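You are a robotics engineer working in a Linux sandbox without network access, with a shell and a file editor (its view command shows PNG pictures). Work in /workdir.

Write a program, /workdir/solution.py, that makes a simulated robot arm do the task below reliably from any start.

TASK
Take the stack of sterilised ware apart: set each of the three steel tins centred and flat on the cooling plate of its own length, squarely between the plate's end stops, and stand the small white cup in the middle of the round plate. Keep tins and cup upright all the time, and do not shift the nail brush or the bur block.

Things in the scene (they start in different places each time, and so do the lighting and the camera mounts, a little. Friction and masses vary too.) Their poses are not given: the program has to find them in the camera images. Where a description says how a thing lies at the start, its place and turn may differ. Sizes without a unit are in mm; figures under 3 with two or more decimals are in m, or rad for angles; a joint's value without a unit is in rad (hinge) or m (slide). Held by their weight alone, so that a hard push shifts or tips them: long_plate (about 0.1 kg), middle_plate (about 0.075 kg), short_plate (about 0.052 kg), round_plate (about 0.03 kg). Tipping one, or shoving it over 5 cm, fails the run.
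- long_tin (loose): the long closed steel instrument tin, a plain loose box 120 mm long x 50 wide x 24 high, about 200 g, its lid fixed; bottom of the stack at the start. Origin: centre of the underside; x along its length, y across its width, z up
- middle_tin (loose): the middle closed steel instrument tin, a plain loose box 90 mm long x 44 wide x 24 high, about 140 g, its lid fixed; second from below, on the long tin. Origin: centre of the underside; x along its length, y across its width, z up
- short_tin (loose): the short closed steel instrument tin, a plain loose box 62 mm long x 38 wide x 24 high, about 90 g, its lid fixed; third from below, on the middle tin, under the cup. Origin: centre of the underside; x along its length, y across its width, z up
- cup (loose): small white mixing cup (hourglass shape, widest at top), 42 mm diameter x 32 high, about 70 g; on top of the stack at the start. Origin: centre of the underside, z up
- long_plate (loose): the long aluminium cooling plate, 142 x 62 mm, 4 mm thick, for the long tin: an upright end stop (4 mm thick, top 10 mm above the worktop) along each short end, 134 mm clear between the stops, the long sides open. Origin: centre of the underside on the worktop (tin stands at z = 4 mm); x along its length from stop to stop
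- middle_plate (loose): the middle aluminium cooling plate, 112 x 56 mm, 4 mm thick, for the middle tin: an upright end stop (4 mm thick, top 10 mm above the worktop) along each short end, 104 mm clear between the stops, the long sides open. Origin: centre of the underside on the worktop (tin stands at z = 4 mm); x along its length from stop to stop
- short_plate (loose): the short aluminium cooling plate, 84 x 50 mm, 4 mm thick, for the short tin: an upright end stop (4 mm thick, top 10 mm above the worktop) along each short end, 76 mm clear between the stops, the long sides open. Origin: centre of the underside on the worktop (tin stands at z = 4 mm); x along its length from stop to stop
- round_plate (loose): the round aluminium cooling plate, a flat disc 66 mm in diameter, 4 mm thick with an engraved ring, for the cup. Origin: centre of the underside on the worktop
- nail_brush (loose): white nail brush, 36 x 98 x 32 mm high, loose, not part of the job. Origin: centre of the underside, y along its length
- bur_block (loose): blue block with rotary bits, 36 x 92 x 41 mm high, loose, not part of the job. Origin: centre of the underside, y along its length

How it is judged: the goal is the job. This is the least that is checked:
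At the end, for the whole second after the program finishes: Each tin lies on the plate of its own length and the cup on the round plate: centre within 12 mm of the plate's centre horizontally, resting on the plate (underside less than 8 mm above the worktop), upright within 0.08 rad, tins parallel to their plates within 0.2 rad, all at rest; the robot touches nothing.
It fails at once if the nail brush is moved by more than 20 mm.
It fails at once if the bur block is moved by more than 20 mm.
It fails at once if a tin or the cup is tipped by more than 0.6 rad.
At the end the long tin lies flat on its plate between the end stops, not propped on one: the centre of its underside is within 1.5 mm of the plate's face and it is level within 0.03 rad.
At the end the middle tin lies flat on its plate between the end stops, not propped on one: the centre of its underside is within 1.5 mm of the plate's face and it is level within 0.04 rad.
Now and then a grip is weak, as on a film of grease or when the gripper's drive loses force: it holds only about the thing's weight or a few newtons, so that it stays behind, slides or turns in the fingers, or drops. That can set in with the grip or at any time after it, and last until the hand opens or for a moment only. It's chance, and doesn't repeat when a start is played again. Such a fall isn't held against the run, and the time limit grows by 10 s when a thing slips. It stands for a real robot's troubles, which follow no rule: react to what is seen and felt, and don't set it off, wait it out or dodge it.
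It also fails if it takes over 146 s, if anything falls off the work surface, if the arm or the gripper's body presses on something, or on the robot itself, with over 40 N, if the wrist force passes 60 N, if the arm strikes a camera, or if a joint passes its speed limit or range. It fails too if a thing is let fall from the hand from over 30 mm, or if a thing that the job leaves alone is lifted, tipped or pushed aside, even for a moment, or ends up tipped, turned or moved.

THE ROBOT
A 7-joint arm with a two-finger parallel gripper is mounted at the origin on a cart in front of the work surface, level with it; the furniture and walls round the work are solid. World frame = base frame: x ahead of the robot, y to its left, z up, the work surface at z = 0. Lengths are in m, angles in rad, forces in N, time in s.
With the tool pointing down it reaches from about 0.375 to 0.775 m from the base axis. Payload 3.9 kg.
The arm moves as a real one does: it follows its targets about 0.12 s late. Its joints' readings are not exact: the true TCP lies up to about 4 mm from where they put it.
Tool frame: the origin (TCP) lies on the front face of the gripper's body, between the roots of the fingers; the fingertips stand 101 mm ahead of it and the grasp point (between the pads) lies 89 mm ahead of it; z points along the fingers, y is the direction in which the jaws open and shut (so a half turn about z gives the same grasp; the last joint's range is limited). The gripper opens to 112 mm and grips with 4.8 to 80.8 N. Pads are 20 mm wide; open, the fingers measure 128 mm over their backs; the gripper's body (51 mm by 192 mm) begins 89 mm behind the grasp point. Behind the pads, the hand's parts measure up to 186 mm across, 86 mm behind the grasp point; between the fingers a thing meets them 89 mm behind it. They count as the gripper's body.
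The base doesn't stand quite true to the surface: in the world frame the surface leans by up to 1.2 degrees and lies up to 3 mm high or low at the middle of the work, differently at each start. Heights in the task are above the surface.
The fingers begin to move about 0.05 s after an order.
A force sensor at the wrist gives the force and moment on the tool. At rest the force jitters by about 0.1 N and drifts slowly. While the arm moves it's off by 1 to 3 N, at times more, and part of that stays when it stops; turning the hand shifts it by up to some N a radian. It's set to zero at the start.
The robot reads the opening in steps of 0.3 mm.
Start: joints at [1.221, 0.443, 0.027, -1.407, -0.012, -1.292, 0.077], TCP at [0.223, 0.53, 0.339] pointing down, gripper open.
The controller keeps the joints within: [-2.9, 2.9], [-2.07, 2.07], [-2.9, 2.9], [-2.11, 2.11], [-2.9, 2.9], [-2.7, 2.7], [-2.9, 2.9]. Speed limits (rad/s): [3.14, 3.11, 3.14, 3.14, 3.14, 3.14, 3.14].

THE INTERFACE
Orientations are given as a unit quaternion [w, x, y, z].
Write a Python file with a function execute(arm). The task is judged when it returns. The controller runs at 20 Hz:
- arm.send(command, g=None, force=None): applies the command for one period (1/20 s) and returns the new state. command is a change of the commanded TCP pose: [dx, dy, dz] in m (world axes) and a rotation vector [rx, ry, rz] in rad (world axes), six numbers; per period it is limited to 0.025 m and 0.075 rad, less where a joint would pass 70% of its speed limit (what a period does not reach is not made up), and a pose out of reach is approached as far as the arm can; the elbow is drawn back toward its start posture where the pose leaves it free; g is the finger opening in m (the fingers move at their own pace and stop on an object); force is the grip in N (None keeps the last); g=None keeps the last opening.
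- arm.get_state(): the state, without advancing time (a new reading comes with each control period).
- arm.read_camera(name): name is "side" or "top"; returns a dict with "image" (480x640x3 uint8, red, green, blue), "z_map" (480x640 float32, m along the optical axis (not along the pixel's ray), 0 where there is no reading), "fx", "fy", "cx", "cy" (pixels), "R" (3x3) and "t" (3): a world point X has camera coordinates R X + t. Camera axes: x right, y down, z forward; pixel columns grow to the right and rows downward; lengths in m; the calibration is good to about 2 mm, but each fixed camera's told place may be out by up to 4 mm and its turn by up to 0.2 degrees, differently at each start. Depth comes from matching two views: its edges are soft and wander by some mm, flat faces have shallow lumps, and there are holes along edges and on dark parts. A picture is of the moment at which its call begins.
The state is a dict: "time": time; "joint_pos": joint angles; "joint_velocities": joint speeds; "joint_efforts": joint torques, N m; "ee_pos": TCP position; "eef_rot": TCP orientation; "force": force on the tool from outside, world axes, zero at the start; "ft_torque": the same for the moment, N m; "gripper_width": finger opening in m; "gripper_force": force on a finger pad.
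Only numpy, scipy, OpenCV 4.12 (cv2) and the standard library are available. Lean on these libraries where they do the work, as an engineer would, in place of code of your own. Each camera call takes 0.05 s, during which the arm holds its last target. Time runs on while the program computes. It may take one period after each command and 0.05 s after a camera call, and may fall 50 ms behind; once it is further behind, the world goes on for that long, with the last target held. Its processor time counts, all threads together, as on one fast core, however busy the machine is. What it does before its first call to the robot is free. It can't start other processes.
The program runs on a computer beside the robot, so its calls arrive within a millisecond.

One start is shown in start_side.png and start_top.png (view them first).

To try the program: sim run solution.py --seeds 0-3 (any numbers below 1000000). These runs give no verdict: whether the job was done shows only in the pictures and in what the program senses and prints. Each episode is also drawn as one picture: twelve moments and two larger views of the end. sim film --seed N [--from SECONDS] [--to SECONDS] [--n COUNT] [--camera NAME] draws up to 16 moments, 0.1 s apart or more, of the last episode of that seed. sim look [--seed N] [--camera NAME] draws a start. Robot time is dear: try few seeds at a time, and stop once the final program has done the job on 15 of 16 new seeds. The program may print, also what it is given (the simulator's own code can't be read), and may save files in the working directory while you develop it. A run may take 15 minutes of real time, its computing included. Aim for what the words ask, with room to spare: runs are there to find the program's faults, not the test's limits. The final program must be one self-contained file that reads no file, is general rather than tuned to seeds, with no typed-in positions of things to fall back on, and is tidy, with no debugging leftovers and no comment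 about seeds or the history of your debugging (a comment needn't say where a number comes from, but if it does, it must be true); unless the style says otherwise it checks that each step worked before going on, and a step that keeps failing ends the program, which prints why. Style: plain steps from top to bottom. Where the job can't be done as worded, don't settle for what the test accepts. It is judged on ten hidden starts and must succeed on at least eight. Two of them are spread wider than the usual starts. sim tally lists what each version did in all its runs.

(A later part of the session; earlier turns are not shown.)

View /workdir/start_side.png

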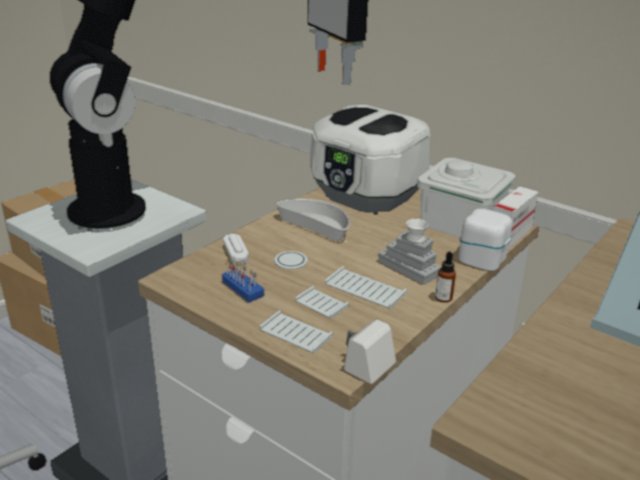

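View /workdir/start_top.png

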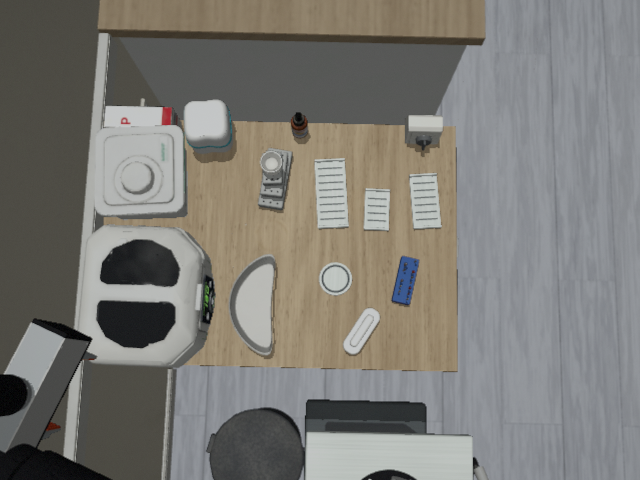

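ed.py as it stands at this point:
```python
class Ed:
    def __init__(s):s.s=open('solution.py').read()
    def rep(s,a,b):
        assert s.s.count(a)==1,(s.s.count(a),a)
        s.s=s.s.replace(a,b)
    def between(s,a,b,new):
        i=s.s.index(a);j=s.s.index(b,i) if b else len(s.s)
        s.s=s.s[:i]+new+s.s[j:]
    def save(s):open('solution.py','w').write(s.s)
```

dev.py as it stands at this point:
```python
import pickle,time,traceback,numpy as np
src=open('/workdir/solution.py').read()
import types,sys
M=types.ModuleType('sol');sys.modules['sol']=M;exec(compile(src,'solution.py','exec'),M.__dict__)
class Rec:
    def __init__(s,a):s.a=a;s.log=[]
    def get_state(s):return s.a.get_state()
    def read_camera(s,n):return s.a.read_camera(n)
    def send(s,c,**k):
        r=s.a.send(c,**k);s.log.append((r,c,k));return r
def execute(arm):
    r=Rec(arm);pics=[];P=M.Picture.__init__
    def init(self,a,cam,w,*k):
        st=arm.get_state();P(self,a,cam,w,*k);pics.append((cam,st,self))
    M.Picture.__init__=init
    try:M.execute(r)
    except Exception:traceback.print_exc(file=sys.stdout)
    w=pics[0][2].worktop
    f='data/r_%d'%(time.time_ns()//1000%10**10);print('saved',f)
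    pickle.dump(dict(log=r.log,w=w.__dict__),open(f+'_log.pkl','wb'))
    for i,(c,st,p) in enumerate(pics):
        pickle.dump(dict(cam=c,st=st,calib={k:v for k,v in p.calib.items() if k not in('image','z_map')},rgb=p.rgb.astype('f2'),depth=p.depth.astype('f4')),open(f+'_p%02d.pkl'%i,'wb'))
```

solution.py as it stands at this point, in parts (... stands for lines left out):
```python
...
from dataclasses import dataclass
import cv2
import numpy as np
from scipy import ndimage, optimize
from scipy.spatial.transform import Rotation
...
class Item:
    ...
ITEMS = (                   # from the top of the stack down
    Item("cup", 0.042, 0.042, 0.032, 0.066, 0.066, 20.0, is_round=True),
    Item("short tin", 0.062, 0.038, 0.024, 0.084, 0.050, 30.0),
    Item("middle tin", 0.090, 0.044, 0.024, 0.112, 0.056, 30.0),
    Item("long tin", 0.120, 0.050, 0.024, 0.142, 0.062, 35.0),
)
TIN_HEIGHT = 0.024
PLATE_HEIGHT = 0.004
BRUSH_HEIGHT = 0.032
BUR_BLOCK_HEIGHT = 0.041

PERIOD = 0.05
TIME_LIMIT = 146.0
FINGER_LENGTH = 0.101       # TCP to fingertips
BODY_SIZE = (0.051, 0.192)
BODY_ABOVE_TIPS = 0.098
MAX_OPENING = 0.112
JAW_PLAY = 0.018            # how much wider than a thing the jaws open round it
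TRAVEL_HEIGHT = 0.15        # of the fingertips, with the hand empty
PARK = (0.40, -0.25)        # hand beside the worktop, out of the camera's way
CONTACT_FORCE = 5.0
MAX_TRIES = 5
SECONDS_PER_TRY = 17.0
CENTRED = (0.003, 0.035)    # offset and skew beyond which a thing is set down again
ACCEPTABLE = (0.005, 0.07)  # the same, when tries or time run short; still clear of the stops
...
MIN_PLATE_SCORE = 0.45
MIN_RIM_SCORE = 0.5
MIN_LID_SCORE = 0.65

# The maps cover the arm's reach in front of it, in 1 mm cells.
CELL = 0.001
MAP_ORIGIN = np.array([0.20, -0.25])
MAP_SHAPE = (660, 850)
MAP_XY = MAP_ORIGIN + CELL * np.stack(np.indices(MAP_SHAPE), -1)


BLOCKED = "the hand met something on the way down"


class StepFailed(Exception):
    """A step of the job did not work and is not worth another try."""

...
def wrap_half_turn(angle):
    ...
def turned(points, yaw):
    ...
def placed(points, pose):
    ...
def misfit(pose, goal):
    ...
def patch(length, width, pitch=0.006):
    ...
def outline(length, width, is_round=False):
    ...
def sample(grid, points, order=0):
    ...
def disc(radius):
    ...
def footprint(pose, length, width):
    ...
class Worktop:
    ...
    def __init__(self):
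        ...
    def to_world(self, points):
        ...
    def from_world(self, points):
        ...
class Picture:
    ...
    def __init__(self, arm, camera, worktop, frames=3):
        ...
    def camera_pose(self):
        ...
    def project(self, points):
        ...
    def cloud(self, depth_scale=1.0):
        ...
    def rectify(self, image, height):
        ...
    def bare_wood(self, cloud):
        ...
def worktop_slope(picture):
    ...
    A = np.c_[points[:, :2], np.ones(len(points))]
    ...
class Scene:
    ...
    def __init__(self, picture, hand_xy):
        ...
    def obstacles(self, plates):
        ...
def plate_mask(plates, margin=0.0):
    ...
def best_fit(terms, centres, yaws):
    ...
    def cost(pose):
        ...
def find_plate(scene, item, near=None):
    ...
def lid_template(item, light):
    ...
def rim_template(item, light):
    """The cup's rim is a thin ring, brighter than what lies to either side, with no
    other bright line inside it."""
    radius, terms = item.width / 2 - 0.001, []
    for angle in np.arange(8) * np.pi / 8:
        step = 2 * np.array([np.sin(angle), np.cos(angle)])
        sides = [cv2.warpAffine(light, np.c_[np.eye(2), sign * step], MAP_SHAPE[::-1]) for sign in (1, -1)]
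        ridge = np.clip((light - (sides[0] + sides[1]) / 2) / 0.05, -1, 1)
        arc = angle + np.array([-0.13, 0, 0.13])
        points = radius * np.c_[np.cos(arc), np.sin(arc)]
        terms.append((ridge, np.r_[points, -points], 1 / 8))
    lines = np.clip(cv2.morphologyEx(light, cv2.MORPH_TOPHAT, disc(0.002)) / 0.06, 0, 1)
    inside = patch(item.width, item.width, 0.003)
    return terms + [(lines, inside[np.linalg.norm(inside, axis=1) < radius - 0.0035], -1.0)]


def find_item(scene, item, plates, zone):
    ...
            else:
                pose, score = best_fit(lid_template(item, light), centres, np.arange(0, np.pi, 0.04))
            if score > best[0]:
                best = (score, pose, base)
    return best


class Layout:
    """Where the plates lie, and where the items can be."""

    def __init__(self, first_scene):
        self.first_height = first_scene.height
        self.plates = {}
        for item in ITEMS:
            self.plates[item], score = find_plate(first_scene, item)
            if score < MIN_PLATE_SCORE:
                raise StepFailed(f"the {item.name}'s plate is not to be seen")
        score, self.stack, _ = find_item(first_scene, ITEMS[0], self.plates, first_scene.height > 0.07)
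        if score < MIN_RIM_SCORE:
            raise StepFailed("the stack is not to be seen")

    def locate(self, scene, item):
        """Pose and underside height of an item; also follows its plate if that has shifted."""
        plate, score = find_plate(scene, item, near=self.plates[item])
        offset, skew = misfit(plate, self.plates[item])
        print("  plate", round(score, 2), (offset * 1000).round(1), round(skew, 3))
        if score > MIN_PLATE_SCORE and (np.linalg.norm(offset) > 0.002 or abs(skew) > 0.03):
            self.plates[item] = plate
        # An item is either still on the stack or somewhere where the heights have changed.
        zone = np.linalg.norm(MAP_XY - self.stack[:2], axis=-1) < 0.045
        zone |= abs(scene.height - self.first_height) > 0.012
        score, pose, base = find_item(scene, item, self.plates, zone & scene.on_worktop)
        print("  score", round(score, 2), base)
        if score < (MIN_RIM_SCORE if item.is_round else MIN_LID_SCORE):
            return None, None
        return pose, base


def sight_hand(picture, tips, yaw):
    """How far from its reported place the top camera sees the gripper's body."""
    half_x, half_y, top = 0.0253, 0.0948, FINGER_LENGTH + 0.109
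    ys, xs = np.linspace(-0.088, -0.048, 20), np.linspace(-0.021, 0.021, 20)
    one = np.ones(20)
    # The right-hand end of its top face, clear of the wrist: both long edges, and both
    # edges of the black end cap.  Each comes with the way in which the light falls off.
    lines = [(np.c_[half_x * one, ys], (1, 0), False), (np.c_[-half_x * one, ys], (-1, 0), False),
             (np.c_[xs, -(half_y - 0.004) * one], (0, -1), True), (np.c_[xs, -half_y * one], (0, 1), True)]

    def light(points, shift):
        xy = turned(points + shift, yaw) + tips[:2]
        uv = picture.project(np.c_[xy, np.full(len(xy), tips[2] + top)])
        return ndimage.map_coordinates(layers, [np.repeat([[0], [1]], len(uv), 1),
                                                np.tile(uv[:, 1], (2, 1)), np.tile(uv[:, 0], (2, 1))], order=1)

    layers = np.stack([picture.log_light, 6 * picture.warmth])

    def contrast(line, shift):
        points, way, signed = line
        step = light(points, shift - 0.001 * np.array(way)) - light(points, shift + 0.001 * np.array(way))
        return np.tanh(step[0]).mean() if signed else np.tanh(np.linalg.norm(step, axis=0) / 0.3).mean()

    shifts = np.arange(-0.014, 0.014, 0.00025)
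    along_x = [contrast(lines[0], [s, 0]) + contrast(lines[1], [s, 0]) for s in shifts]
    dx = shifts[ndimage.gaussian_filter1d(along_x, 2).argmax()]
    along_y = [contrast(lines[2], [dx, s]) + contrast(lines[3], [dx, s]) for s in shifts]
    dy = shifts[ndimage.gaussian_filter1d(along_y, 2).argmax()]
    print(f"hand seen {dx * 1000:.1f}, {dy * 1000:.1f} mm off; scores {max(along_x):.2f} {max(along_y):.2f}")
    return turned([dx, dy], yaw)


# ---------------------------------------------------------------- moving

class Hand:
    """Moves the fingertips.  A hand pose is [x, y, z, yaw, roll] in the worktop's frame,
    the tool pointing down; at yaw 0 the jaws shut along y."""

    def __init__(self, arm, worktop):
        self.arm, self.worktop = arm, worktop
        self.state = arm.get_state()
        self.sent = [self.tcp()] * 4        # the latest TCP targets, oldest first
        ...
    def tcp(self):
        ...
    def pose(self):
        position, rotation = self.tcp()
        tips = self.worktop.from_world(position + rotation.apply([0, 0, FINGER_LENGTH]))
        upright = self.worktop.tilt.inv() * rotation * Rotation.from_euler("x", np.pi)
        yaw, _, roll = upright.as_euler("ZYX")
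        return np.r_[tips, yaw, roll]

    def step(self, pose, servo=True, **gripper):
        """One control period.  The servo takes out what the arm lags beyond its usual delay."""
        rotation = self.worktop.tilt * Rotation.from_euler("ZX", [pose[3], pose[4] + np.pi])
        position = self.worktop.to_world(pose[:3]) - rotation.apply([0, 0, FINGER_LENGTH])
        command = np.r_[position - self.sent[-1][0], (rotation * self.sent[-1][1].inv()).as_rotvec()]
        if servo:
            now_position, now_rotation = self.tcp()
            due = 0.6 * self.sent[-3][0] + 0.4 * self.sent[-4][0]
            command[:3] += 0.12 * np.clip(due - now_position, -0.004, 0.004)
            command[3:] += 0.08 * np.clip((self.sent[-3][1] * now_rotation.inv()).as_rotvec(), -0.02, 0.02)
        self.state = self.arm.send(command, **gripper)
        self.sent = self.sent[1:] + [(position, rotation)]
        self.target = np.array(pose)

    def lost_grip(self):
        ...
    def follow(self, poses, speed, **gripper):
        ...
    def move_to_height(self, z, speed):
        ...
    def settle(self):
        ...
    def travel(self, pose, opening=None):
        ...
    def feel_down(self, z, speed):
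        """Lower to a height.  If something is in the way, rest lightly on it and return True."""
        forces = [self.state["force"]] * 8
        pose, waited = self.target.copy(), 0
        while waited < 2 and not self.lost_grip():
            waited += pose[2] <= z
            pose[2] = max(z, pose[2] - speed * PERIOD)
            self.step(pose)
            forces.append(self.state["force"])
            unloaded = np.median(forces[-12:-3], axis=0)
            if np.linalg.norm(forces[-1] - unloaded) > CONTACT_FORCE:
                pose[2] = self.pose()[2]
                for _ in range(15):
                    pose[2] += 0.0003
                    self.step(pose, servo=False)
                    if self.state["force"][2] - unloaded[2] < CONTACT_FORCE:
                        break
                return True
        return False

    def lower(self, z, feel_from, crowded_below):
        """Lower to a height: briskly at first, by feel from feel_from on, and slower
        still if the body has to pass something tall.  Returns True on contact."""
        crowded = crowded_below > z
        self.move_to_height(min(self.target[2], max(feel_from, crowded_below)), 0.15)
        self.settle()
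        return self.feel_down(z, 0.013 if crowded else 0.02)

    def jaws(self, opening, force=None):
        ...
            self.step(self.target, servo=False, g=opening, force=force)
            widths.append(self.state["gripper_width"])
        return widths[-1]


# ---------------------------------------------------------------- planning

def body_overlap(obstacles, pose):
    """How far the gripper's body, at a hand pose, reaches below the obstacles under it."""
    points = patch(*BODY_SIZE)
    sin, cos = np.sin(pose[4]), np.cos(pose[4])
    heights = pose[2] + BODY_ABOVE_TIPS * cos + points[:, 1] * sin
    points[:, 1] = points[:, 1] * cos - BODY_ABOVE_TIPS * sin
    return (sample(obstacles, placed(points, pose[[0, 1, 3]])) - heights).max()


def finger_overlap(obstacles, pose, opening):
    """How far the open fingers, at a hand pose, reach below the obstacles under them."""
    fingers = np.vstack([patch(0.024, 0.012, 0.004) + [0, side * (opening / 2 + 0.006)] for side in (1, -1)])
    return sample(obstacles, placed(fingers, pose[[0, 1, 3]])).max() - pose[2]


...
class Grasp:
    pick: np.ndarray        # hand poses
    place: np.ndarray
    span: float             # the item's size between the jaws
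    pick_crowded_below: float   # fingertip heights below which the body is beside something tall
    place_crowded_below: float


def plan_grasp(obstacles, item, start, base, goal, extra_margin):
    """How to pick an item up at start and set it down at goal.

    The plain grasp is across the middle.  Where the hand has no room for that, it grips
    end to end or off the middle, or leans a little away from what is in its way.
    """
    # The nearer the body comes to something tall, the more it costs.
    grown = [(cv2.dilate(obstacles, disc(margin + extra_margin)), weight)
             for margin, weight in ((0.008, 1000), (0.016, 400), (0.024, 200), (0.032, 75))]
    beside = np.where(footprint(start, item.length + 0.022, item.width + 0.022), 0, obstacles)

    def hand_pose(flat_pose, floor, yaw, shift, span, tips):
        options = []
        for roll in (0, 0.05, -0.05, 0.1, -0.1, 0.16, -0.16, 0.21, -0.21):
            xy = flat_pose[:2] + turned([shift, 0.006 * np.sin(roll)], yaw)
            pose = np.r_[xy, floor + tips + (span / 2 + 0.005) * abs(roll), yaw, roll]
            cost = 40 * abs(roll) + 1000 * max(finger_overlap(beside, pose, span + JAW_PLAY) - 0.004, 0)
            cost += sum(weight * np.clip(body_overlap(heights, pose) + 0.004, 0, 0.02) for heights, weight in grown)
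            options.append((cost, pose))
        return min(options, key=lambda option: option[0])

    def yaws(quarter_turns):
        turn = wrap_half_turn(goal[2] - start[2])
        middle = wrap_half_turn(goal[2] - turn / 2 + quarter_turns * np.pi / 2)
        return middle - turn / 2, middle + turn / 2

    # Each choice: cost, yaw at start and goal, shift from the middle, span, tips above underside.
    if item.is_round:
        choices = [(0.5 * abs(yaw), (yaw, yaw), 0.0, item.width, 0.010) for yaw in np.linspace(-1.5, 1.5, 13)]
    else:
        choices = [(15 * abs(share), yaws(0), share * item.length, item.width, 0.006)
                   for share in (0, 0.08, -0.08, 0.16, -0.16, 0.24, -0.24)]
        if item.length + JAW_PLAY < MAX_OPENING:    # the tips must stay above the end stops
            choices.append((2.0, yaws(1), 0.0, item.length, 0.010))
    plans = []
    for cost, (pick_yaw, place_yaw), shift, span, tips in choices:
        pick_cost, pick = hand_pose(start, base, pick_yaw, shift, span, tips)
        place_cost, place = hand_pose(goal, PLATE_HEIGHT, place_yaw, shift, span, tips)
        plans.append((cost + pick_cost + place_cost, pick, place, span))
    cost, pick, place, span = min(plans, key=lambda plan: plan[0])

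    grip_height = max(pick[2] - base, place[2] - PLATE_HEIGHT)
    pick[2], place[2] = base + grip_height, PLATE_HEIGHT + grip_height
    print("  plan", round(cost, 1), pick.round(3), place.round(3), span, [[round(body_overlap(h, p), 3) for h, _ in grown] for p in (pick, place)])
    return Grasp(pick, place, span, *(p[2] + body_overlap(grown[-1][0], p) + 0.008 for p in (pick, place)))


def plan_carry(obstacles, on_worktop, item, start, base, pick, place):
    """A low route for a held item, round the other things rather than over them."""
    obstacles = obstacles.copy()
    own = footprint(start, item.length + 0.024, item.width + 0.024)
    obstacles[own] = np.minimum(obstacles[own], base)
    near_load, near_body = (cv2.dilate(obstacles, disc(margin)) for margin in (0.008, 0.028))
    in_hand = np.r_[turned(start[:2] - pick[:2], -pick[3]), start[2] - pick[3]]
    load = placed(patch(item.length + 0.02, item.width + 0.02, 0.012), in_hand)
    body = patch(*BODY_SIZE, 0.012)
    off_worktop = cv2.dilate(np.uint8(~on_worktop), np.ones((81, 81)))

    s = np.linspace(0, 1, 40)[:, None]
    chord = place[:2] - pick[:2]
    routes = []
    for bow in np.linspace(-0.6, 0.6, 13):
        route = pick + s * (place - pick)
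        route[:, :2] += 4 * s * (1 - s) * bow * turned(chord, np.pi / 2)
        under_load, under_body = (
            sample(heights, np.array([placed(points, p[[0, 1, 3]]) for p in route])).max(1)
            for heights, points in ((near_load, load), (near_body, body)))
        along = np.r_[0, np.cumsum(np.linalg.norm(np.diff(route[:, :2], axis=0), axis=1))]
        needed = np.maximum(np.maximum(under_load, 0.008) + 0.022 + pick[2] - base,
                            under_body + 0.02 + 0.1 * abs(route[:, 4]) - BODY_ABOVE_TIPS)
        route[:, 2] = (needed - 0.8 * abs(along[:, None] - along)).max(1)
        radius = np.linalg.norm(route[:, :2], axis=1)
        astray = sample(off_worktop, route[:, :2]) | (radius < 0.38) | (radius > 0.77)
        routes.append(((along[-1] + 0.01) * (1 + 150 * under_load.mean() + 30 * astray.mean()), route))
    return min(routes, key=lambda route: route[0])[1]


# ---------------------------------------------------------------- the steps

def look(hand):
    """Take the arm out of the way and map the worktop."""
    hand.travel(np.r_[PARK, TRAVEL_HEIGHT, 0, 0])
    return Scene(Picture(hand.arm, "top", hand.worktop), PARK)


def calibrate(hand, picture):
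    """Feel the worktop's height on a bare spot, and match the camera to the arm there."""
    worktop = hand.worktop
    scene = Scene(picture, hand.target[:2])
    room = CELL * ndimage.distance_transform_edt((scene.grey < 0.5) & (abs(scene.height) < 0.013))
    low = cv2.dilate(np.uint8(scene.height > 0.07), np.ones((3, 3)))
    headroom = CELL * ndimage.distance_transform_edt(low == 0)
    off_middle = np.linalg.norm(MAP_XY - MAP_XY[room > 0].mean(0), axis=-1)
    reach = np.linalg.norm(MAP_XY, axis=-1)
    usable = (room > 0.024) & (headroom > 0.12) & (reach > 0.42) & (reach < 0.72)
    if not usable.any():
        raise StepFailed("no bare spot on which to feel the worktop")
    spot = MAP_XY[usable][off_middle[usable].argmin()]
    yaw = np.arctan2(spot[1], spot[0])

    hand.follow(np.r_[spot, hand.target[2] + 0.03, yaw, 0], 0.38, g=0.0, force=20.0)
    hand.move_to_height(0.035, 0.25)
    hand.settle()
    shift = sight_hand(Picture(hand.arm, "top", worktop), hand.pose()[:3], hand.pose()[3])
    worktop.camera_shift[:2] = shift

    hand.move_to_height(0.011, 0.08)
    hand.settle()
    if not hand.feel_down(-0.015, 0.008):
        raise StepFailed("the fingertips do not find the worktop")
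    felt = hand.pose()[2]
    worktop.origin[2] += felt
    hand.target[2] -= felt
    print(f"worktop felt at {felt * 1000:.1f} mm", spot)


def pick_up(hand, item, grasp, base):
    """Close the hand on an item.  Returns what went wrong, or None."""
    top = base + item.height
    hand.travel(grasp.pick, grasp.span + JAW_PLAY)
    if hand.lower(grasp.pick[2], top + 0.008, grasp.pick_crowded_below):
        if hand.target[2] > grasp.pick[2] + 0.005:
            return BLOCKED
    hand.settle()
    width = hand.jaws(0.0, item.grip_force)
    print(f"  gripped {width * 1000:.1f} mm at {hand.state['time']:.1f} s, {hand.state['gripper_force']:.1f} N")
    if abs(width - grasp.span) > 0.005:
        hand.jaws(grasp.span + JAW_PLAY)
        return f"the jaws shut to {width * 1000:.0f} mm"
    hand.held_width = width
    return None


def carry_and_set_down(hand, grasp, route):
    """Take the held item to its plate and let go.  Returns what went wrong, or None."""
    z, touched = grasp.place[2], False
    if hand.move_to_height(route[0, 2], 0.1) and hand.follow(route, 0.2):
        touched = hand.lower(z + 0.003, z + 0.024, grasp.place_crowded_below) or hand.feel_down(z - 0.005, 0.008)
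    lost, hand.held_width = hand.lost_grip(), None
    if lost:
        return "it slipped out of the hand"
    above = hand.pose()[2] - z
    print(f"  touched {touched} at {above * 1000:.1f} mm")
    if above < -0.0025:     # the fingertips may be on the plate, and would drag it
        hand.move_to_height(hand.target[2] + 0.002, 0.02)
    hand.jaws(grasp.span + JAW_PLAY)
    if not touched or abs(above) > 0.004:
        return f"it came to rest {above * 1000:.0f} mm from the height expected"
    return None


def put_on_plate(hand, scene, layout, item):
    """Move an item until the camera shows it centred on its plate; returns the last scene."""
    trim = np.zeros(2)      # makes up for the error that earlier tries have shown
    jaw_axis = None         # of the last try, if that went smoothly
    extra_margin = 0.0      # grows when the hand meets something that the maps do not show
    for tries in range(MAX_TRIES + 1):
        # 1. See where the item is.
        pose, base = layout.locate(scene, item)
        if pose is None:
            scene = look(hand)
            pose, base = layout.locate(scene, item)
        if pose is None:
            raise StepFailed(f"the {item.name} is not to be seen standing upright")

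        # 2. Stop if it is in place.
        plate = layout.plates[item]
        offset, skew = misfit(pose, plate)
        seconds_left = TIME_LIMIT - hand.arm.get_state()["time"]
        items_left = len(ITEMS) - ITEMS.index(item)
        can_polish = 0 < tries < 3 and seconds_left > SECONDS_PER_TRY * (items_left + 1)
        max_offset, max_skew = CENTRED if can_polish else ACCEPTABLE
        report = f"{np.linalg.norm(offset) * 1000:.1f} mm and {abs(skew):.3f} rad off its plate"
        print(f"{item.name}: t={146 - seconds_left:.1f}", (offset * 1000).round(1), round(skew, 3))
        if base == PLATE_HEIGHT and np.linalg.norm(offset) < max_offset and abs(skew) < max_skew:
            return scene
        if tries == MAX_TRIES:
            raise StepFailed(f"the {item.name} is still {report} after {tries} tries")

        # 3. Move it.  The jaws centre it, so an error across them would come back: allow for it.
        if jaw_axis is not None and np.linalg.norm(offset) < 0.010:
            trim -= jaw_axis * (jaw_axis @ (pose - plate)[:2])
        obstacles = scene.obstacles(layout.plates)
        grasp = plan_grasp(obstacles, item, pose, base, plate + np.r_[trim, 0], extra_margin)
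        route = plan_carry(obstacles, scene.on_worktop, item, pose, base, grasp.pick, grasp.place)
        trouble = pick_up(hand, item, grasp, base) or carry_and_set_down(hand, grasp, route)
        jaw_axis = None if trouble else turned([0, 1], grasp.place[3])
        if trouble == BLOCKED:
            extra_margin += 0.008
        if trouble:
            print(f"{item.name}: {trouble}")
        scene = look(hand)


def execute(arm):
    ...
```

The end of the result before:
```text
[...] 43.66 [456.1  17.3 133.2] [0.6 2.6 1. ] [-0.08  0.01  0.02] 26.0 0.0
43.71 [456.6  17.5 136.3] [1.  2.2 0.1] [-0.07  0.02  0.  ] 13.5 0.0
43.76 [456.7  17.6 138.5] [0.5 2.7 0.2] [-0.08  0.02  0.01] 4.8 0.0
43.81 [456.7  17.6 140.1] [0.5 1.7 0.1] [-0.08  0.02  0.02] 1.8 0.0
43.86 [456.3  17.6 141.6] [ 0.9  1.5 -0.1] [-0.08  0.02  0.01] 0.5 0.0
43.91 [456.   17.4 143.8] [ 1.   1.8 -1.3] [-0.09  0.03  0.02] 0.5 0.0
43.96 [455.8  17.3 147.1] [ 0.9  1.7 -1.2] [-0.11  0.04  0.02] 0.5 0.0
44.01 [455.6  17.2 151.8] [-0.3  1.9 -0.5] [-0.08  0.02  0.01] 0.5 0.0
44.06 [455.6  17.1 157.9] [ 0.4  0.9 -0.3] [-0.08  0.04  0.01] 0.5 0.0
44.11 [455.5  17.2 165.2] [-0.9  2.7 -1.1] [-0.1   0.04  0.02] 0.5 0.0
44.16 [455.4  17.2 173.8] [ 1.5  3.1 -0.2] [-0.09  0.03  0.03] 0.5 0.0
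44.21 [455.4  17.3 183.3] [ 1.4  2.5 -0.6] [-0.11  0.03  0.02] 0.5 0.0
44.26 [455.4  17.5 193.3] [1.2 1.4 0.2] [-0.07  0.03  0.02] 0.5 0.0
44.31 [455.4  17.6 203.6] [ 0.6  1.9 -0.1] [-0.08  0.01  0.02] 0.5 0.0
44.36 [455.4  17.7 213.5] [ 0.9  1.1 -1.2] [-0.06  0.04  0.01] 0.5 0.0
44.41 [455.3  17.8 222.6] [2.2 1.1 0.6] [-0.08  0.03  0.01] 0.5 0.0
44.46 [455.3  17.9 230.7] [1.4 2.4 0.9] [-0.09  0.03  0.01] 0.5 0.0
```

```bash
cd /workdir; python3 - <<'E'
from ed import Ed
e=Ed()
e.rep("sides = [cv2.warpAffine(light, np.c_[np.eye(2), sign * step], MAP_SHAPE[::-1]) for sign in (1, -1)]",
"""sides = [cv2.warpAffine(light, np.c_[np.eye(2), sign * step], MAP_SHAPE[::-1],
                                borderMode=cv2.BORDER_REPLICATE) for sign in (1, -1)]""")
e.rep("""np.indices(MAP_SHAPE), -1)
""","""np.indices(MAP_SHAPE), -1)
MAP_RADIUS = np.linalg.norm(MAP_XY, axis=-1)
""")
e.rep("FINGER_LENGTH = 0.101 ","REACH = (0.375, 0.775)      # from the base axis, with the tool pointing down\nWRIST_ABOVE_TIPS = 0.44\nFINGER_LENGTH = 0.101 ")
e.rep("BODY_ABOVE_TIPS = 0.098\n","BODY_ABOVE_TIPS = (0.098, 0.210)    # its underside and its top\n")
e.between("class Layout","def sight_hand",'''class Layout:
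    """Where the plates lie, and where the items can be."""

    def __init__(self, first_scene):
        self.plates = {}
        for item in ITEMS:
            self.plates[item], score = find_plate(first_scene, item)
            if score < MIN_PLATE_SCORE:
                raise StepFailed(f"the {item.name}'s plate is not to be seen")
        self.first_height = first_scene.height
        in_reach = (MAP_RADIUS > REACH[0] - 0.03) & (MAP_RADIUS < REACH[1] + 0.02)
        score, cup, _ = find_item(first_scene, ITEMS[0], self.plates, in_reach & (self.first_height > 0.07))
        if score < MIN_RIM_SCORE:
            raise StepFailed("the stack is not to be seen")
        from_stack = np.linalg.norm(MAP_XY - cup[:2], axis=-1)
        self.on_stack = from_stack < 0.045
        furniture = np.uint8((self.first_height > 0.055) & (from_stack > 0.06))
        self.open_worktop = in_reach & first_scene.on_worktop & (cv2.dilate(furniture, disc(0.012)) == 0)

    def locate(self, scene, item):
        """Pose and underside height of an item, or None.  Follows its plate if that has shifted."""
        plate, score = find_plate(scene, item, near=self.plates[item])
        offset, skew = misfit(plate, self.plates[item])
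        if score > MIN_PLATE_SCORE and (np.linalg.norm(offset) > 0.0015 or abs(skew) > 0.03):
            print(f"{item.name}: its plate has shifted by {np.linalg.norm(offset) * 1000:.1f} mm")
            self.plates[item] = plate
        # An item is either still on the stack or somewhere where the heights have changed.
        zone = self.on_stack | (self.open_worktop & (abs(scene.height - self.first_height) > 0.012))
        score, pose, base = find_item(scene, item, self.plates, zone)
        print("  score", round(score, 2), round(base, 3))
        return (pose, base) if score > (MIN_RIM_SCORE if item.is_round else MIN_LID_SCORE) else None


''')
e.rep("0.0253, 0.0948, FINGER_LENGTH + 0.109","0.0253, 0.0938, BODY_ABOVE_TIPS[1]")
e.rep('''    print(f"hand seen {dx * 1000:.1f}, {dy * 1000:.1f} mm off; scores {max(along_x):.2f} {max(along_y):.2f}")
    return turned([dx, dy], yaw)''','''    return turned([dx, dy], yaw) if min(max(along_x), max(along_y)) > 0.5 else None''')
e.rep('''"""How far from its reported place the top camera sees the gripper's body."""''','''"""How far from its reported place the top camera sees the gripper's body, or None."""''')
e.rep("""[x, y, z, yaw, roll] in the worktop's frame,
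    the tool pointing down; at yaw 0 the jaws shut along y.""","""[x, y, z, yaw, pitch, roll] in the worktop's
    frame; with all three angles 0 the tool points down and the jaws shut along y.""")
e.rep('''        yaw, _, roll = upright.as_euler("ZYX")
        return np.r_[tips, yaw, roll]''','''        return np.r_[tips, upright.as_euler("ZYX")]''')
e.rep('''The servo takes out what the arm lags beyond its usual delay."""''','''In slow moves a servo takes out what the arm is off beyond its delay."""''')
e.rep('Rotation.from_euler("ZX", [pose[3], pose[4] + np.pi])','Rotation.from_euler("ZYX", pose[3:] + [0, 0, np.pi])')
e.rep("        if servo:\n","        if servo and np.linalg.norm(position - self.sent[0][0]) < 0.008:\n")
e.rep("np.r_[PARK, TRAVEL_HEIGHT, 0, 0]","np.r_[PARK, TRAVEL_HEIGHT, 0, 0, 0]")
e.rep('''                for _ in range(15):
                    pose[2] += 0.0003
                    self.step(pose, servo=False)
                    if self.state["force"][2] - unloaded[2] < CONTACT_FORCE:
                        break
''','''                for _ in range(15):
                    push = self.state["force"][2] - unloaded[2]
                    pose[2] += 0.00002 * max(push, 0)
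                    self.step(pose, servo=False)
                    if push < CONTACT_FORCE:
                        break
''')
e.rep("0.013 if crowded else 0.02","0.012 if crowded else 0.016")
e.between("def body_overlap","def finger_overlap",'''BODY_POINTS = np.vstack(
    [np.insert(patch(*BODY_SIZE, 0.01), 2, BODY_ABOVE_TIPS[0], axis=1)]
    + [np.insert(outline(*BODY_SIZE), 2, z, axis=1) for z in np.linspace(*BODY_ABOVE_TIPS, 4)])


def body_overlap(obstacles, pose):
    """How far the gripper's body, at a hand pose, reaches below the obstacles under it."""
    points = Rotation.from_euler("ZYX", pose[3:]).apply(BODY_POINTS) + pose[:3]
    return (sample(obstacles, points[:, :2]) - points[:, 2]).max()


''')
e.between("def plan_grasp","# ---------------------------------------------------------------- the steps",'''def plan_grasp(obstacles, item, start, base, goal, extra_margin):
    """How to pick an item up at start and set it down at goal.

    The plain grasp is from straight above, across the middle.  Where the hand has no room
    for that, it grips end to end, off the middle or pitched about the jaws' axis, none of
    which tilts the item.  The last resort is to roll a little away from what is in the way.
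    """
    # The nearer the body comes to something tall, the more it costs: the depth's edges
    # are not exact, and solid things can bulge beyond what is seen of them.
    grown, heights = [], cv2.dilate(obstacles, disc(extra_margin))
    for weight in (1000, 600, 250, 75):
        heights = cv2.dilate(heights, disc(0.008))
        grown.append((heights, weight))
    beside = np.where(footprint(start, item.length + 0.022, item.width + 0.022), 0, obstacles)

    def hand_pose(xy, z, yaw, pitch, shift, span):
        options = []
        for roll in (0,) if pitch else (0, 0.05, -0.05, 0.1, -0.1, 0.16, -0.16, 0.21, -0.21):
            tips = xy + turned([shift - 0.008 * pitch, 0.006 * roll], yaw)
            pose = np.r_[tips, z + 0.01 * abs(pitch) + (span / 2 + 0.005) * abs(roll), yaw, pitch, roll]
            wrist = np.linalg.norm(tips + WRIST_ABOVE_TIPS * turned([pitch, -roll], yaw))
            cost = 60 * abs(roll) + 1000 * max(REACH[0] - wrist, wrist - REACH[1], 0)
            cost += 1000 * max(finger_overlap(beside, pose, span + JAW_PLAY) - 0.004, 0)
            cost += sum(weight * np.clip(body_overlap(h, pose) + 0.004, 0, 0.02) for h, weight in grown)
            options.append((cost, pose))
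            if cost == 0:
                break
        return min(options, key=lambda option: option[0])

    def yaws(quarter_turns):
        turn = wrap_half_turn(goal[2] - start[2])
        middle = wrap_half_turn(goal[2] - turn / 2 + quarter_turns * np.pi / 2)
        return middle - turn / 2, middle + turn / 2

    # Each choice: cost, yaw at start and goal, shift from the middle, span, tips above underside.
    if item.is_round:
        choices = [(0.5 * abs(yaw), (yaw, yaw), 0.0, item.width, 0.010) for yaw in np.linspace(-1.5, 1.5, 13)]
    else:
        choices = [(15 * abs(share), yaws(0), share * item.length, item.width, 0.006)
                   for share in (0, 0.08, -0.08, 0.16, -0.16, 0.24, -0.24)]
        if item.length + JAW_PLAY < MAX_OPENING:    # the tips must stay above the end stops
            choices.append((2.0, yaws(1), 0.0, item.length, 0.010))
    best = (np.inf,)
    for pitch in (0, 0.18, -0.18, 0.32, -0.32):
        for cost, (pick_yaw, place_yaw), shift, span, tips in choices:
            cost += 8 * abs(pitch)
            if cost < best[0]:
                pick_cost, pick = hand_pose(start[:2], base + tips, pick_yaw, pitch, shift, span)
                place_cost, place = hand_pose(goal[:2], PLATE_HEIGHT + tips, place_yaw, pitch, shift, span)
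                best = min(best, (cost + pick_cost + place_cost, pick, place, span), key=lambda plan: plan[0])
    cost, pick, place, span = best

    grip_height = max(pick[2] - base, place[2] - PLATE_HEIGHT)
    pick[2], place[2] = base + grip_height, PLATE_HEIGHT + grip_height
    print("  plan", round(cost, 1), pick.round(3), place.round(3), span, np.round([[1000 * body_overlap(h, p) for h, _ in grown] for p in (pick, place)]).tolist())
    return Grasp(pick, place, span, *(p[2] + body_overlap(heights, p) + 0.008 for p in (pick, place)))


def plan_carry(obstacles, on_worktop, item, start, base, grasp):
    """A low route for a held item, round the other things rather than over them."""
    pick, place = grasp.pick, grasp.place
    own = footprint(start, item.length + 0.024, item.width + 0.024)
    obstacles = np.where(own, np.minimum(obstacles, base), obstacles).astype(np.float32)
    near_load = cv2.dilate(obstacles, disc(0.008))
    near_body = cv2.dilate(near_load, disc(0.010), iterations=2)
    near_edge = cv2.dilate(np.uint8(~on_worktop), np.ones((81, 81)))
    in_hand = np.r_[turned(start[:2] - pick[:2], -pick[3]), start[2] - pick[3]]
    load = placed(patch(item.length + 0.02, item.width + 0.02, 0.012), in_hand)

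    share = np.linspace(0, 1, 40)[:, None]
    sideways = turned(place[:2] - pick[:2], np.pi / 2)
    routes = []
    for bow in np.linspace(-0.6, 0.6, 13):
        route = pick + share * (place - pick)
        route[:, :2] += 4 * share * (1 - share) * bow * sideways
        along = np.r_[0, np.cumsum(np.linalg.norm(np.diff(route[:, :2], axis=0), axis=1))]
        under_load = sample(near_load, [placed(load, pose[[0, 1, 3]]) for pose in route]).max(1)
        for_load = np.maximum(under_load, 0.008) + 0.022 + pick[2] - base
        for_body = np.array([pose[2] + body_overlap(near_body, pose) + 0.02 for pose in route])
        route[:, 2] = (np.maximum(for_load, for_body) - 0.8 * abs(along[:, None] - along)).max(1)
        radius = np.linalg.norm(route[:, :2], axis=1)
        astray = (sample(near_edge, route[:, :2]) > 0) | (radius < REACH[0]) | (radius > REACH[1])
        risk = 150 * under_load.mean() + 30 * route[:, 2].mean() + 30 * astray.mean()
        routes.append(((along[-1] + 0.01) * risk, route))
    return min(routes, key=lambda route: route[0])[1]


''')
e.between("    reach = np.linalg.norm(MAP_XY","    hand.move_to_height(0.011",'''    usable = (room > 0.024) & (headroom > 0.12) & (MAP_RADIUS > 0.42) & (MAP_RADIUS < 0.72)
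    if not usable.any():
        raise StepFailed("there is no bare spot on which to feel the worktop")
    spot = MAP_XY[usable][off_middle[usable].argmin()]
    yaw = np.arctan2(spot[1], spot[0])      # the body then lies across the forearm, in view
    hand.follow(np.r_[spot, hand.target[2] + 0.03, yaw, 0, 0], 0.38, g=0.0, force=20.0)

    for turn in (0, 0.25, -0.25):
        hand.follow(np.r_[spot, 0.035, yaw + turn, 0, 0], 0.25)
        hand.settle()
        shift = sight_hand(Picture(hand.arm, "top", worktop), hand.pose()[:3], hand.pose()[3])
        if shift is not None:
            break
    else:
        raise StepFailed("the top camera does not make out the hand")
    worktop.camera_shift[:2] = shift

''')
e.rep('''    print(f"worktop felt at {felt * 1000:.1f} mm", spot)''','''    print(f"Worktop felt at {felt * 1000:.1f} mm; camera off by {(shift * 1000).round(1)} mm.")''')
e.between("    if abs(width - grasp.span)","def carry_and_set_down",'''    pad_force = hand.state["gripper_force"]
    if abs(width - grasp.span) > 0.005 or pad_force < item.grip_force / 2:
        hand.jaws(grasp.span + JAW_PLAY)
        return f"bad grip, {pad_force:.0f} N at an opening of {width * 1000:.0f} mm"
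    hand.held_width = width

    # The jaws centre the item between them; what the hand is off in the other two
    # directions stays in the grip, and has to be the same when setting down.
    off = hand.pose() - grasp.pick
    grasp.place[:2] += turned([turned(off[:2], -grasp.pick[3])[0], 0], grasp.place[3])
    grasp.place[2] += off[2]
    return None


''')
e.rep("    if hand.move_to_height(route[0, 2], 0.1) and hand.follow(route, 0.2):","    route[-1, :2] = grasp.place[:2]\n    if hand.move_to_height(route[0, 2], 0.1) and hand.follow(route, 0.2):")
e.between("        pose, base = layout.locate(scene, item)\n        if pose is None:\n            scene","        # 2. Stop",'''        found = layout.locate(scene, item)
        if found is None:
            scene = look(hand)
            found = layout.locate(scene, item)
        if found is None:
            raise StepFailed(f"the {item.name} is not to be seen standing upright")
        pose, base = found

''')
e.rep("base, grasp.pick, grasp.place)","base, grasp)")
e.save()
E
sim run dev.py --seeds 35,30,21,20 
```

```text
seed 35: ran (65.93 s, 2.68 s of it while the program computed)
  peaks (forces smoothed over 0.04 s; joint_speed as a share of its limit): {'wrist_N': 30.19, 'joint_speed': 0.32}
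  printed:
    Worktop felt at 1.3 mm; camera off by [-2.9 -2.2] mm.
      score 0.94 0.072
    cup: t=8.7 [-96.5 220.7] 0.0
      plan 0.0 [0.41  0.178 0.082 0.    0.    0.   ] [ 0.506 -0.043  0.014  0.     0.     0.   ] 0.042 [[-82.0, -82.0, -82.0, -82.0], [-112.0, -112.0, -112.0, -112.0]]
      gripped 40.0 mm at 13.1 s, 20.0 N
      touched True at 0.8 mm
      score 0.72 0.004
    cup: t=21.6 [-1.1  1.8] 0.0
      score 1.03 0.048
    short tin: t=21.7 [  5.9 113.4] -0.218
      plan 0.0 [ 0.412  0.175  0.054 -0.052  0.     0.   ] [0.425 0.062 0.01  0.166 0.    0.   ] 0.038 [[-74.0, -74.0, -74.0, -74.0], [-30.0, -30.0, -30.0, -30.0]]
      gripped 37.7 mm at 26.7 s, 30.0 N
      touched True at 0.2 mm
      score 1.05 0.004
    short tin: t=34.7 [-0.4  0.9] -0.006
      score 1.03 0.024
    middle tin: t=34.8 [-148.4 -186.9] 0.247
      plan 9.8 [0.409 0.175 0.034 0.112 0.    0.   ] [ 0.581  0.341  0.014 -0.135  0.     0.16 ] 0.044 [[-80.0, -80.0, -80.0, -80.0], [-9.0, -6.0, -3.0, -3.0]]
      gripped 43.9 mm at 39.9 s, 30.0 N
      touched True at 3.7 mm
      score 1.0 0.004
    middle tin: t=49.4 [1.  1.6] -0.001
      score 0.99 0.0
    long tin: t=49.5 [-196.   133.3] -0.128
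      plan 0.0 [0.407 0.176 0.006 0.048 0.    0.   ] [0.623 0.079 0.01  0.176 0.    0.   ] 0.05 [[-72.0, -72.0, -69.0, -69.0], [-67.0, -67.0, -67.0, -67.0]]
      gripped 49.7 mm at 54.9 s, 35.0 N
      touched True at 5.4 mm
    long tin: it came to rest 5 mm from the height expected
      score 1.05 0.004
    long tin: t=64.3 [0.2 1.2] -0.0
      score 0.72 0.004
    cup: t=64.4 [-1.2  1.8] 0.0
      score 1.05 0.004
    short tin: t=64.5 [-0.4  0.9] -0.006
      score 1.0 0.004
    middle tin: t=64.5 [1.1 1.6] -0.001
      score 1.05 0.004
    long tin: t=64.6 [0.2 1.2] -0.0
    Done: the cup and all three tins are on their plates.
    saved data/r_5124686176
seed 30: ran (84.98 s, 2.93 s of it while the program computed)
  peaks (forces smoothed over 0.04 s; joint_speed as a share of its limit): {'wrist_N': 33.21, 'joint_speed': 0.41}
  printed:
    Worktop felt at 0.2 mm; camera off by [-5.8 -4.7] mm.
      score 0.87 0.072
    cup: t=8.7 [ -44.3 -216. ] 0.0
      plan 0.0 [ 0.504 -0.054  0.082  0.     0.     0.   ] [0.548 0.162 0.014 0.    0.    0.   ] 0.042 [[-84.0, -84.0, -84.0, -84.0], [-112.0, -112.0, -112.0, -80.0]]
      gripped 39.8 mm at 13.6 s, 19.6 N
      touched False at -4.8 mm
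    cup: it came to rest -5 mm from the height expected
      score 0.81 0.004
    cup: t=23.1 [0.1 0.2] 0.0
      score 1.03 0.048
    short tin: t=23.2 [  -4.6 -405.2] 1.457
      plan 12.7 [ 0.504 -0.056  0.059  1.301  0.     0.   ] [ 0.572  0.344  0.015 -0.156  0.     0.21 ] 0.038 [[-83.0, -83.0, -83.0, -83.0], [-9.0, -7.0, -5.0, -3.0]]
      gripped 37.7 mm at 28.8 s, 30.0 N
      touched True at 4.6 mm
    short tin: it came to rest 5 mm from the height expected
      score 1.02 0.004
    short tin: t=39.4 [-1.  -0.1] 0.012
      score 1.01 0.024
    middle tin: t=39.5 [ -30.4 -124.6] 1.106
      plan 0.0 [ 0.508 -0.055  0.03   1.165  0.     0.   ] [0.531 0.071 0.01  0.059 0.    0.   ] 0.044 [[-77.0, -77.0, -77.0, -77.0], [-58.0, -58.0, -58.0, -58.0]]
      gripped 43.9 mm at 44.4 s, 30.0 N
      touched True at 0.7 mm
      score 0.99 0.004
    middle tin: t=53.2 [-3.1 -0.2] -0.001
      plan 0.0 [0.528 0.071 0.01  0.058 0.    0.   ] [0.531 0.071 0.01  0.059 0.    0.   ] 0.044 [[-76.0, -76.0, -76.0, -76.0], [-76.0, -76.0, -76.0, -76.0]]
      gripped 43.9 mm at 58.5 s, 30.0 N
      touched True at -0.0 mm
      score 1.0 0.004
    middle tin: t=67.2 [0.2 0.3] 0.0
      score 1.05 0.0
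    long tin: t=67.3 [  92.7 -225.8] 1.281
      plan 0.0 [ 0.507 -0.053  0.006  1.319  0.     0.   ] [0.406 0.169 0.01  0.038 0.    0.   ] 0.05 [[-70.0, -70.0, -70.0, -70.0], [-76.0, -76.0, -76.0, -76.0]]
      gripped 49.7 mm at 73.2 s, 35.0 N
      touched True at 0.1 mm
      score 0.94 0.004
    long tin: t=83.3 [-1.8 -1.3] -0.006
      score 0.81 0.004
    cup: t=83.4 [0.1 0.3] 0.0
      score 1.02 0.004
    short tin: t=83.5 [-1.  -0.1] 0.012
      score 1.0 0.004
    middle tin: t=83.5 [0.2 0.3] 0.0
      score 0.94 0.004
    long tin: t=83.6 [-1.8 -1.3] -0.006
    Done: the cup and all three tins are on their plates.
    saved data/r_5148478205
seed 21: ran (70.98 s, 2.68 s of it while the program computed)
  peaks (forces smoothed over 0.04 s; joint_speed as a share of its limit): {'wrist_N': 30.63, 'joint_speed': 0.6}
  printed:
    Worktop felt at 2.0 mm; camera off by [1.  0.2] mm.
      score 0.94 0.072
    cup: t=8.6 [115.5 264.3] 0.0
      plan 0.0 [0.584 0.308 0.082 0.    0.    0.   ] [0.469 0.044 0.014 0.    0.    0.   ] 0.042 [[-66.0, -62.0, -58.0, -57.0], [-80.0, -71.0, -71.0, -71.0]]
      gripped 40.0 mm at 14.3 s, 19.8 N
      touched True at 0.1 mm
      score 0.89 0.004
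    cup: t=24.1 [-1.7  1.1] 0.0
      score 1.0 0.048
    short tin: t=24.2 [-40.6 253.2] 0.835
      plan 2.0 [ 0.586  0.312  0.058 -0.893  0.     0.   ] [ 0.587  0.055  0.014 -1.728  0.     0.   ] 0.062 [[-79.0, -48.0, -41.0, -39.0], [-86.0, -84.0, -83.0, -81.0]]
      gripped 61.7 mm at 29.4 s, 30.0 N
      touched True at 0.6 mm
      score 1.02 0.004
    short tin: t=39.1 [-0.6  0.5] -0.006
      score 0.99 0.024
    middle tin: t=39.2 [  7.6 146.6] 0.742
      plan 2.0 [ 0.588  0.311  0.034 -0.762  0.     0.   ] [ 0.591  0.164  0.014 -1.504  0.     0.   ] 0.09 [[-76.0, -19.0, -17.0, -13.0], [-98.0, -80.0, -71.0, -71.0]]
      gripped 89.8 mm at 44.8 s, 30.0 N
      touched True at 0.3 mm
      score 0.99 0.004
    middle tin: t=53.4 [1.3 1.3] 0.0
      score 0.96 0.0
    long tin: t=53.5 [-40.2 372.3] 1.097
      plan 11.1 [0.588 0.312 0.011 0.931 0.    0.16 ] [ 0.567 -0.062  0.015 -0.167  0.     0.   ] 0.05 [[-56.0, -56.0, -47.0, 29.0], [-92.0, -82.0, -78.0, -78.0]]
      gripped 50.7 mm at 60.7 s, 34.5 N
      touched True at 4.2 mm
    long tin: it came to rest 4 mm from the height expected
      score 1.01 0.004
    long tin: t=69.4 [-2.4  0.4] 0.003
      score 0.89 0.004
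    cup: t=69.5 [-1.7  1.1] 0.0
      score 1.02 0.004
    short tin: t=69.5 [-0.6  0.5] -0.006
      score 0.99 0.004
    middle tin: t=69.6 [1.3 1.3] 0.0
      score 1.01 0.004
    long tin: t=69.6 [-2.4  0.4] 0.003
    Done: the cup and all three tins are on their plates.
    saved data/r_5130889485
seed 20: ran (71.73 s, 2.58 s of it while the program computed)
  peaks (forces smoothed over 0.04 s; joint_speed as a share of its limit): {'wrist_N': 25.79, 'joint_speed': 0.44}
  printed:
    Worktop felt at 2.0 mm; camera off by [-1.7 -6.2] mm.
      score 0.89 0.072
    cup: t=9.0 [  87.4 -108. ] 0.0
      plan 0.0 [0.518 0.05  0.082 0.    0.    0.   ] [0.43  0.158 0.014 0.    0.    0.   ] 0.042 [[-79.0, -79.0, -79.0, -79.0], [-80.0, -80.0, -80.0, -80.0]]
      gripped 39.8 mm at 13.5 s, 19.7 N
      touched True at -0.6 mm
      score 0.88 0.004
    cup: t=22.5 [-0.3 -1.1] 0.0
      score 1.01 0.048
    short tin: t=22.7 [ -81.2 -193.6] 1.482
      plan 0.0 [0.518 0.049 0.054 1.675 0.    0.   ] [0.561 0.255 0.01  0.193 0.    0.   ] 0.038 [[-73.0, -73.0, -73.0, -73.0], [-67.0, -67.0, -67.0, -67.0]]
      gripped 37.7 mm at 28.3 s, 30.0 N
      touched True at -0.2 mm
      score 0.94 0.004
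    short tin: t=37.2 [-1.6 -0.7] 0.004
      score 0.98 0.024
    middle tin: t=37.2 [ -47.5 -301.1] -1.48
      plan 11.1 [ 0.519  0.05   0.037 -0.    -0.32   0.   ] [ 0.591  0.348  0.017  1.48  -0.32   0.   ] 0.09 [[-77.0, -75.0, -72.0, -69.0], [-102.0, -31.0, 51.0, 63.0]]
      gripped 89.8 mm at 41.6 s, 30.0 N
      touched True at 0.8 mm
      score 0.98 0.004
    middle tin: t=55.7 [-2.   1.5] -0.004
      score 1.0 0.0
    long tin: t=55.8 [-142.9  -12.5] 1.483
      plan 0.0 [0.518 0.049 0.006 1.494 0.    0.   ] [0.661 0.063 0.01  0.01  0.    0.   ] 0.05 [[-69.0, -69.0, -69.0, -69.0], [-67.0, -67.0, -67.0, -64.0]]
      gripped 49.7 mm at 61.1 s, 35.0 N
      touched True at 0.5 mm
      score 0.98 0.004
    long tin: t=70.1 [-2.  -0.1] 0.009
      score 0.9 0.004
    cup: t=70.2 [-0.3 -1.4] 0.0
      score 0.93 0.004
    short tin: t=70.2 [-2.  -0.7] 0.005
      score 1.0 0.004
    middle tin: t=70.3 [-2.   1.5] -0.004
      score 0.98 0.004
    long tin: t=70.4 [-2.  -0.1] 0.009
    Done: the cup and all three tins are on their plates.
    saved data/r_5127125076
seed 20 drawn, picture: /workdir/pics/film_28_20.png
seed 21 drawn, picture: /workdir/pics/film_28_21.png
seed 30 drawn, picture: /workdir/pics/film_28_30.png
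seed 35 drawn, picture: /workdir/pics/film_28_35.png
4 run
```

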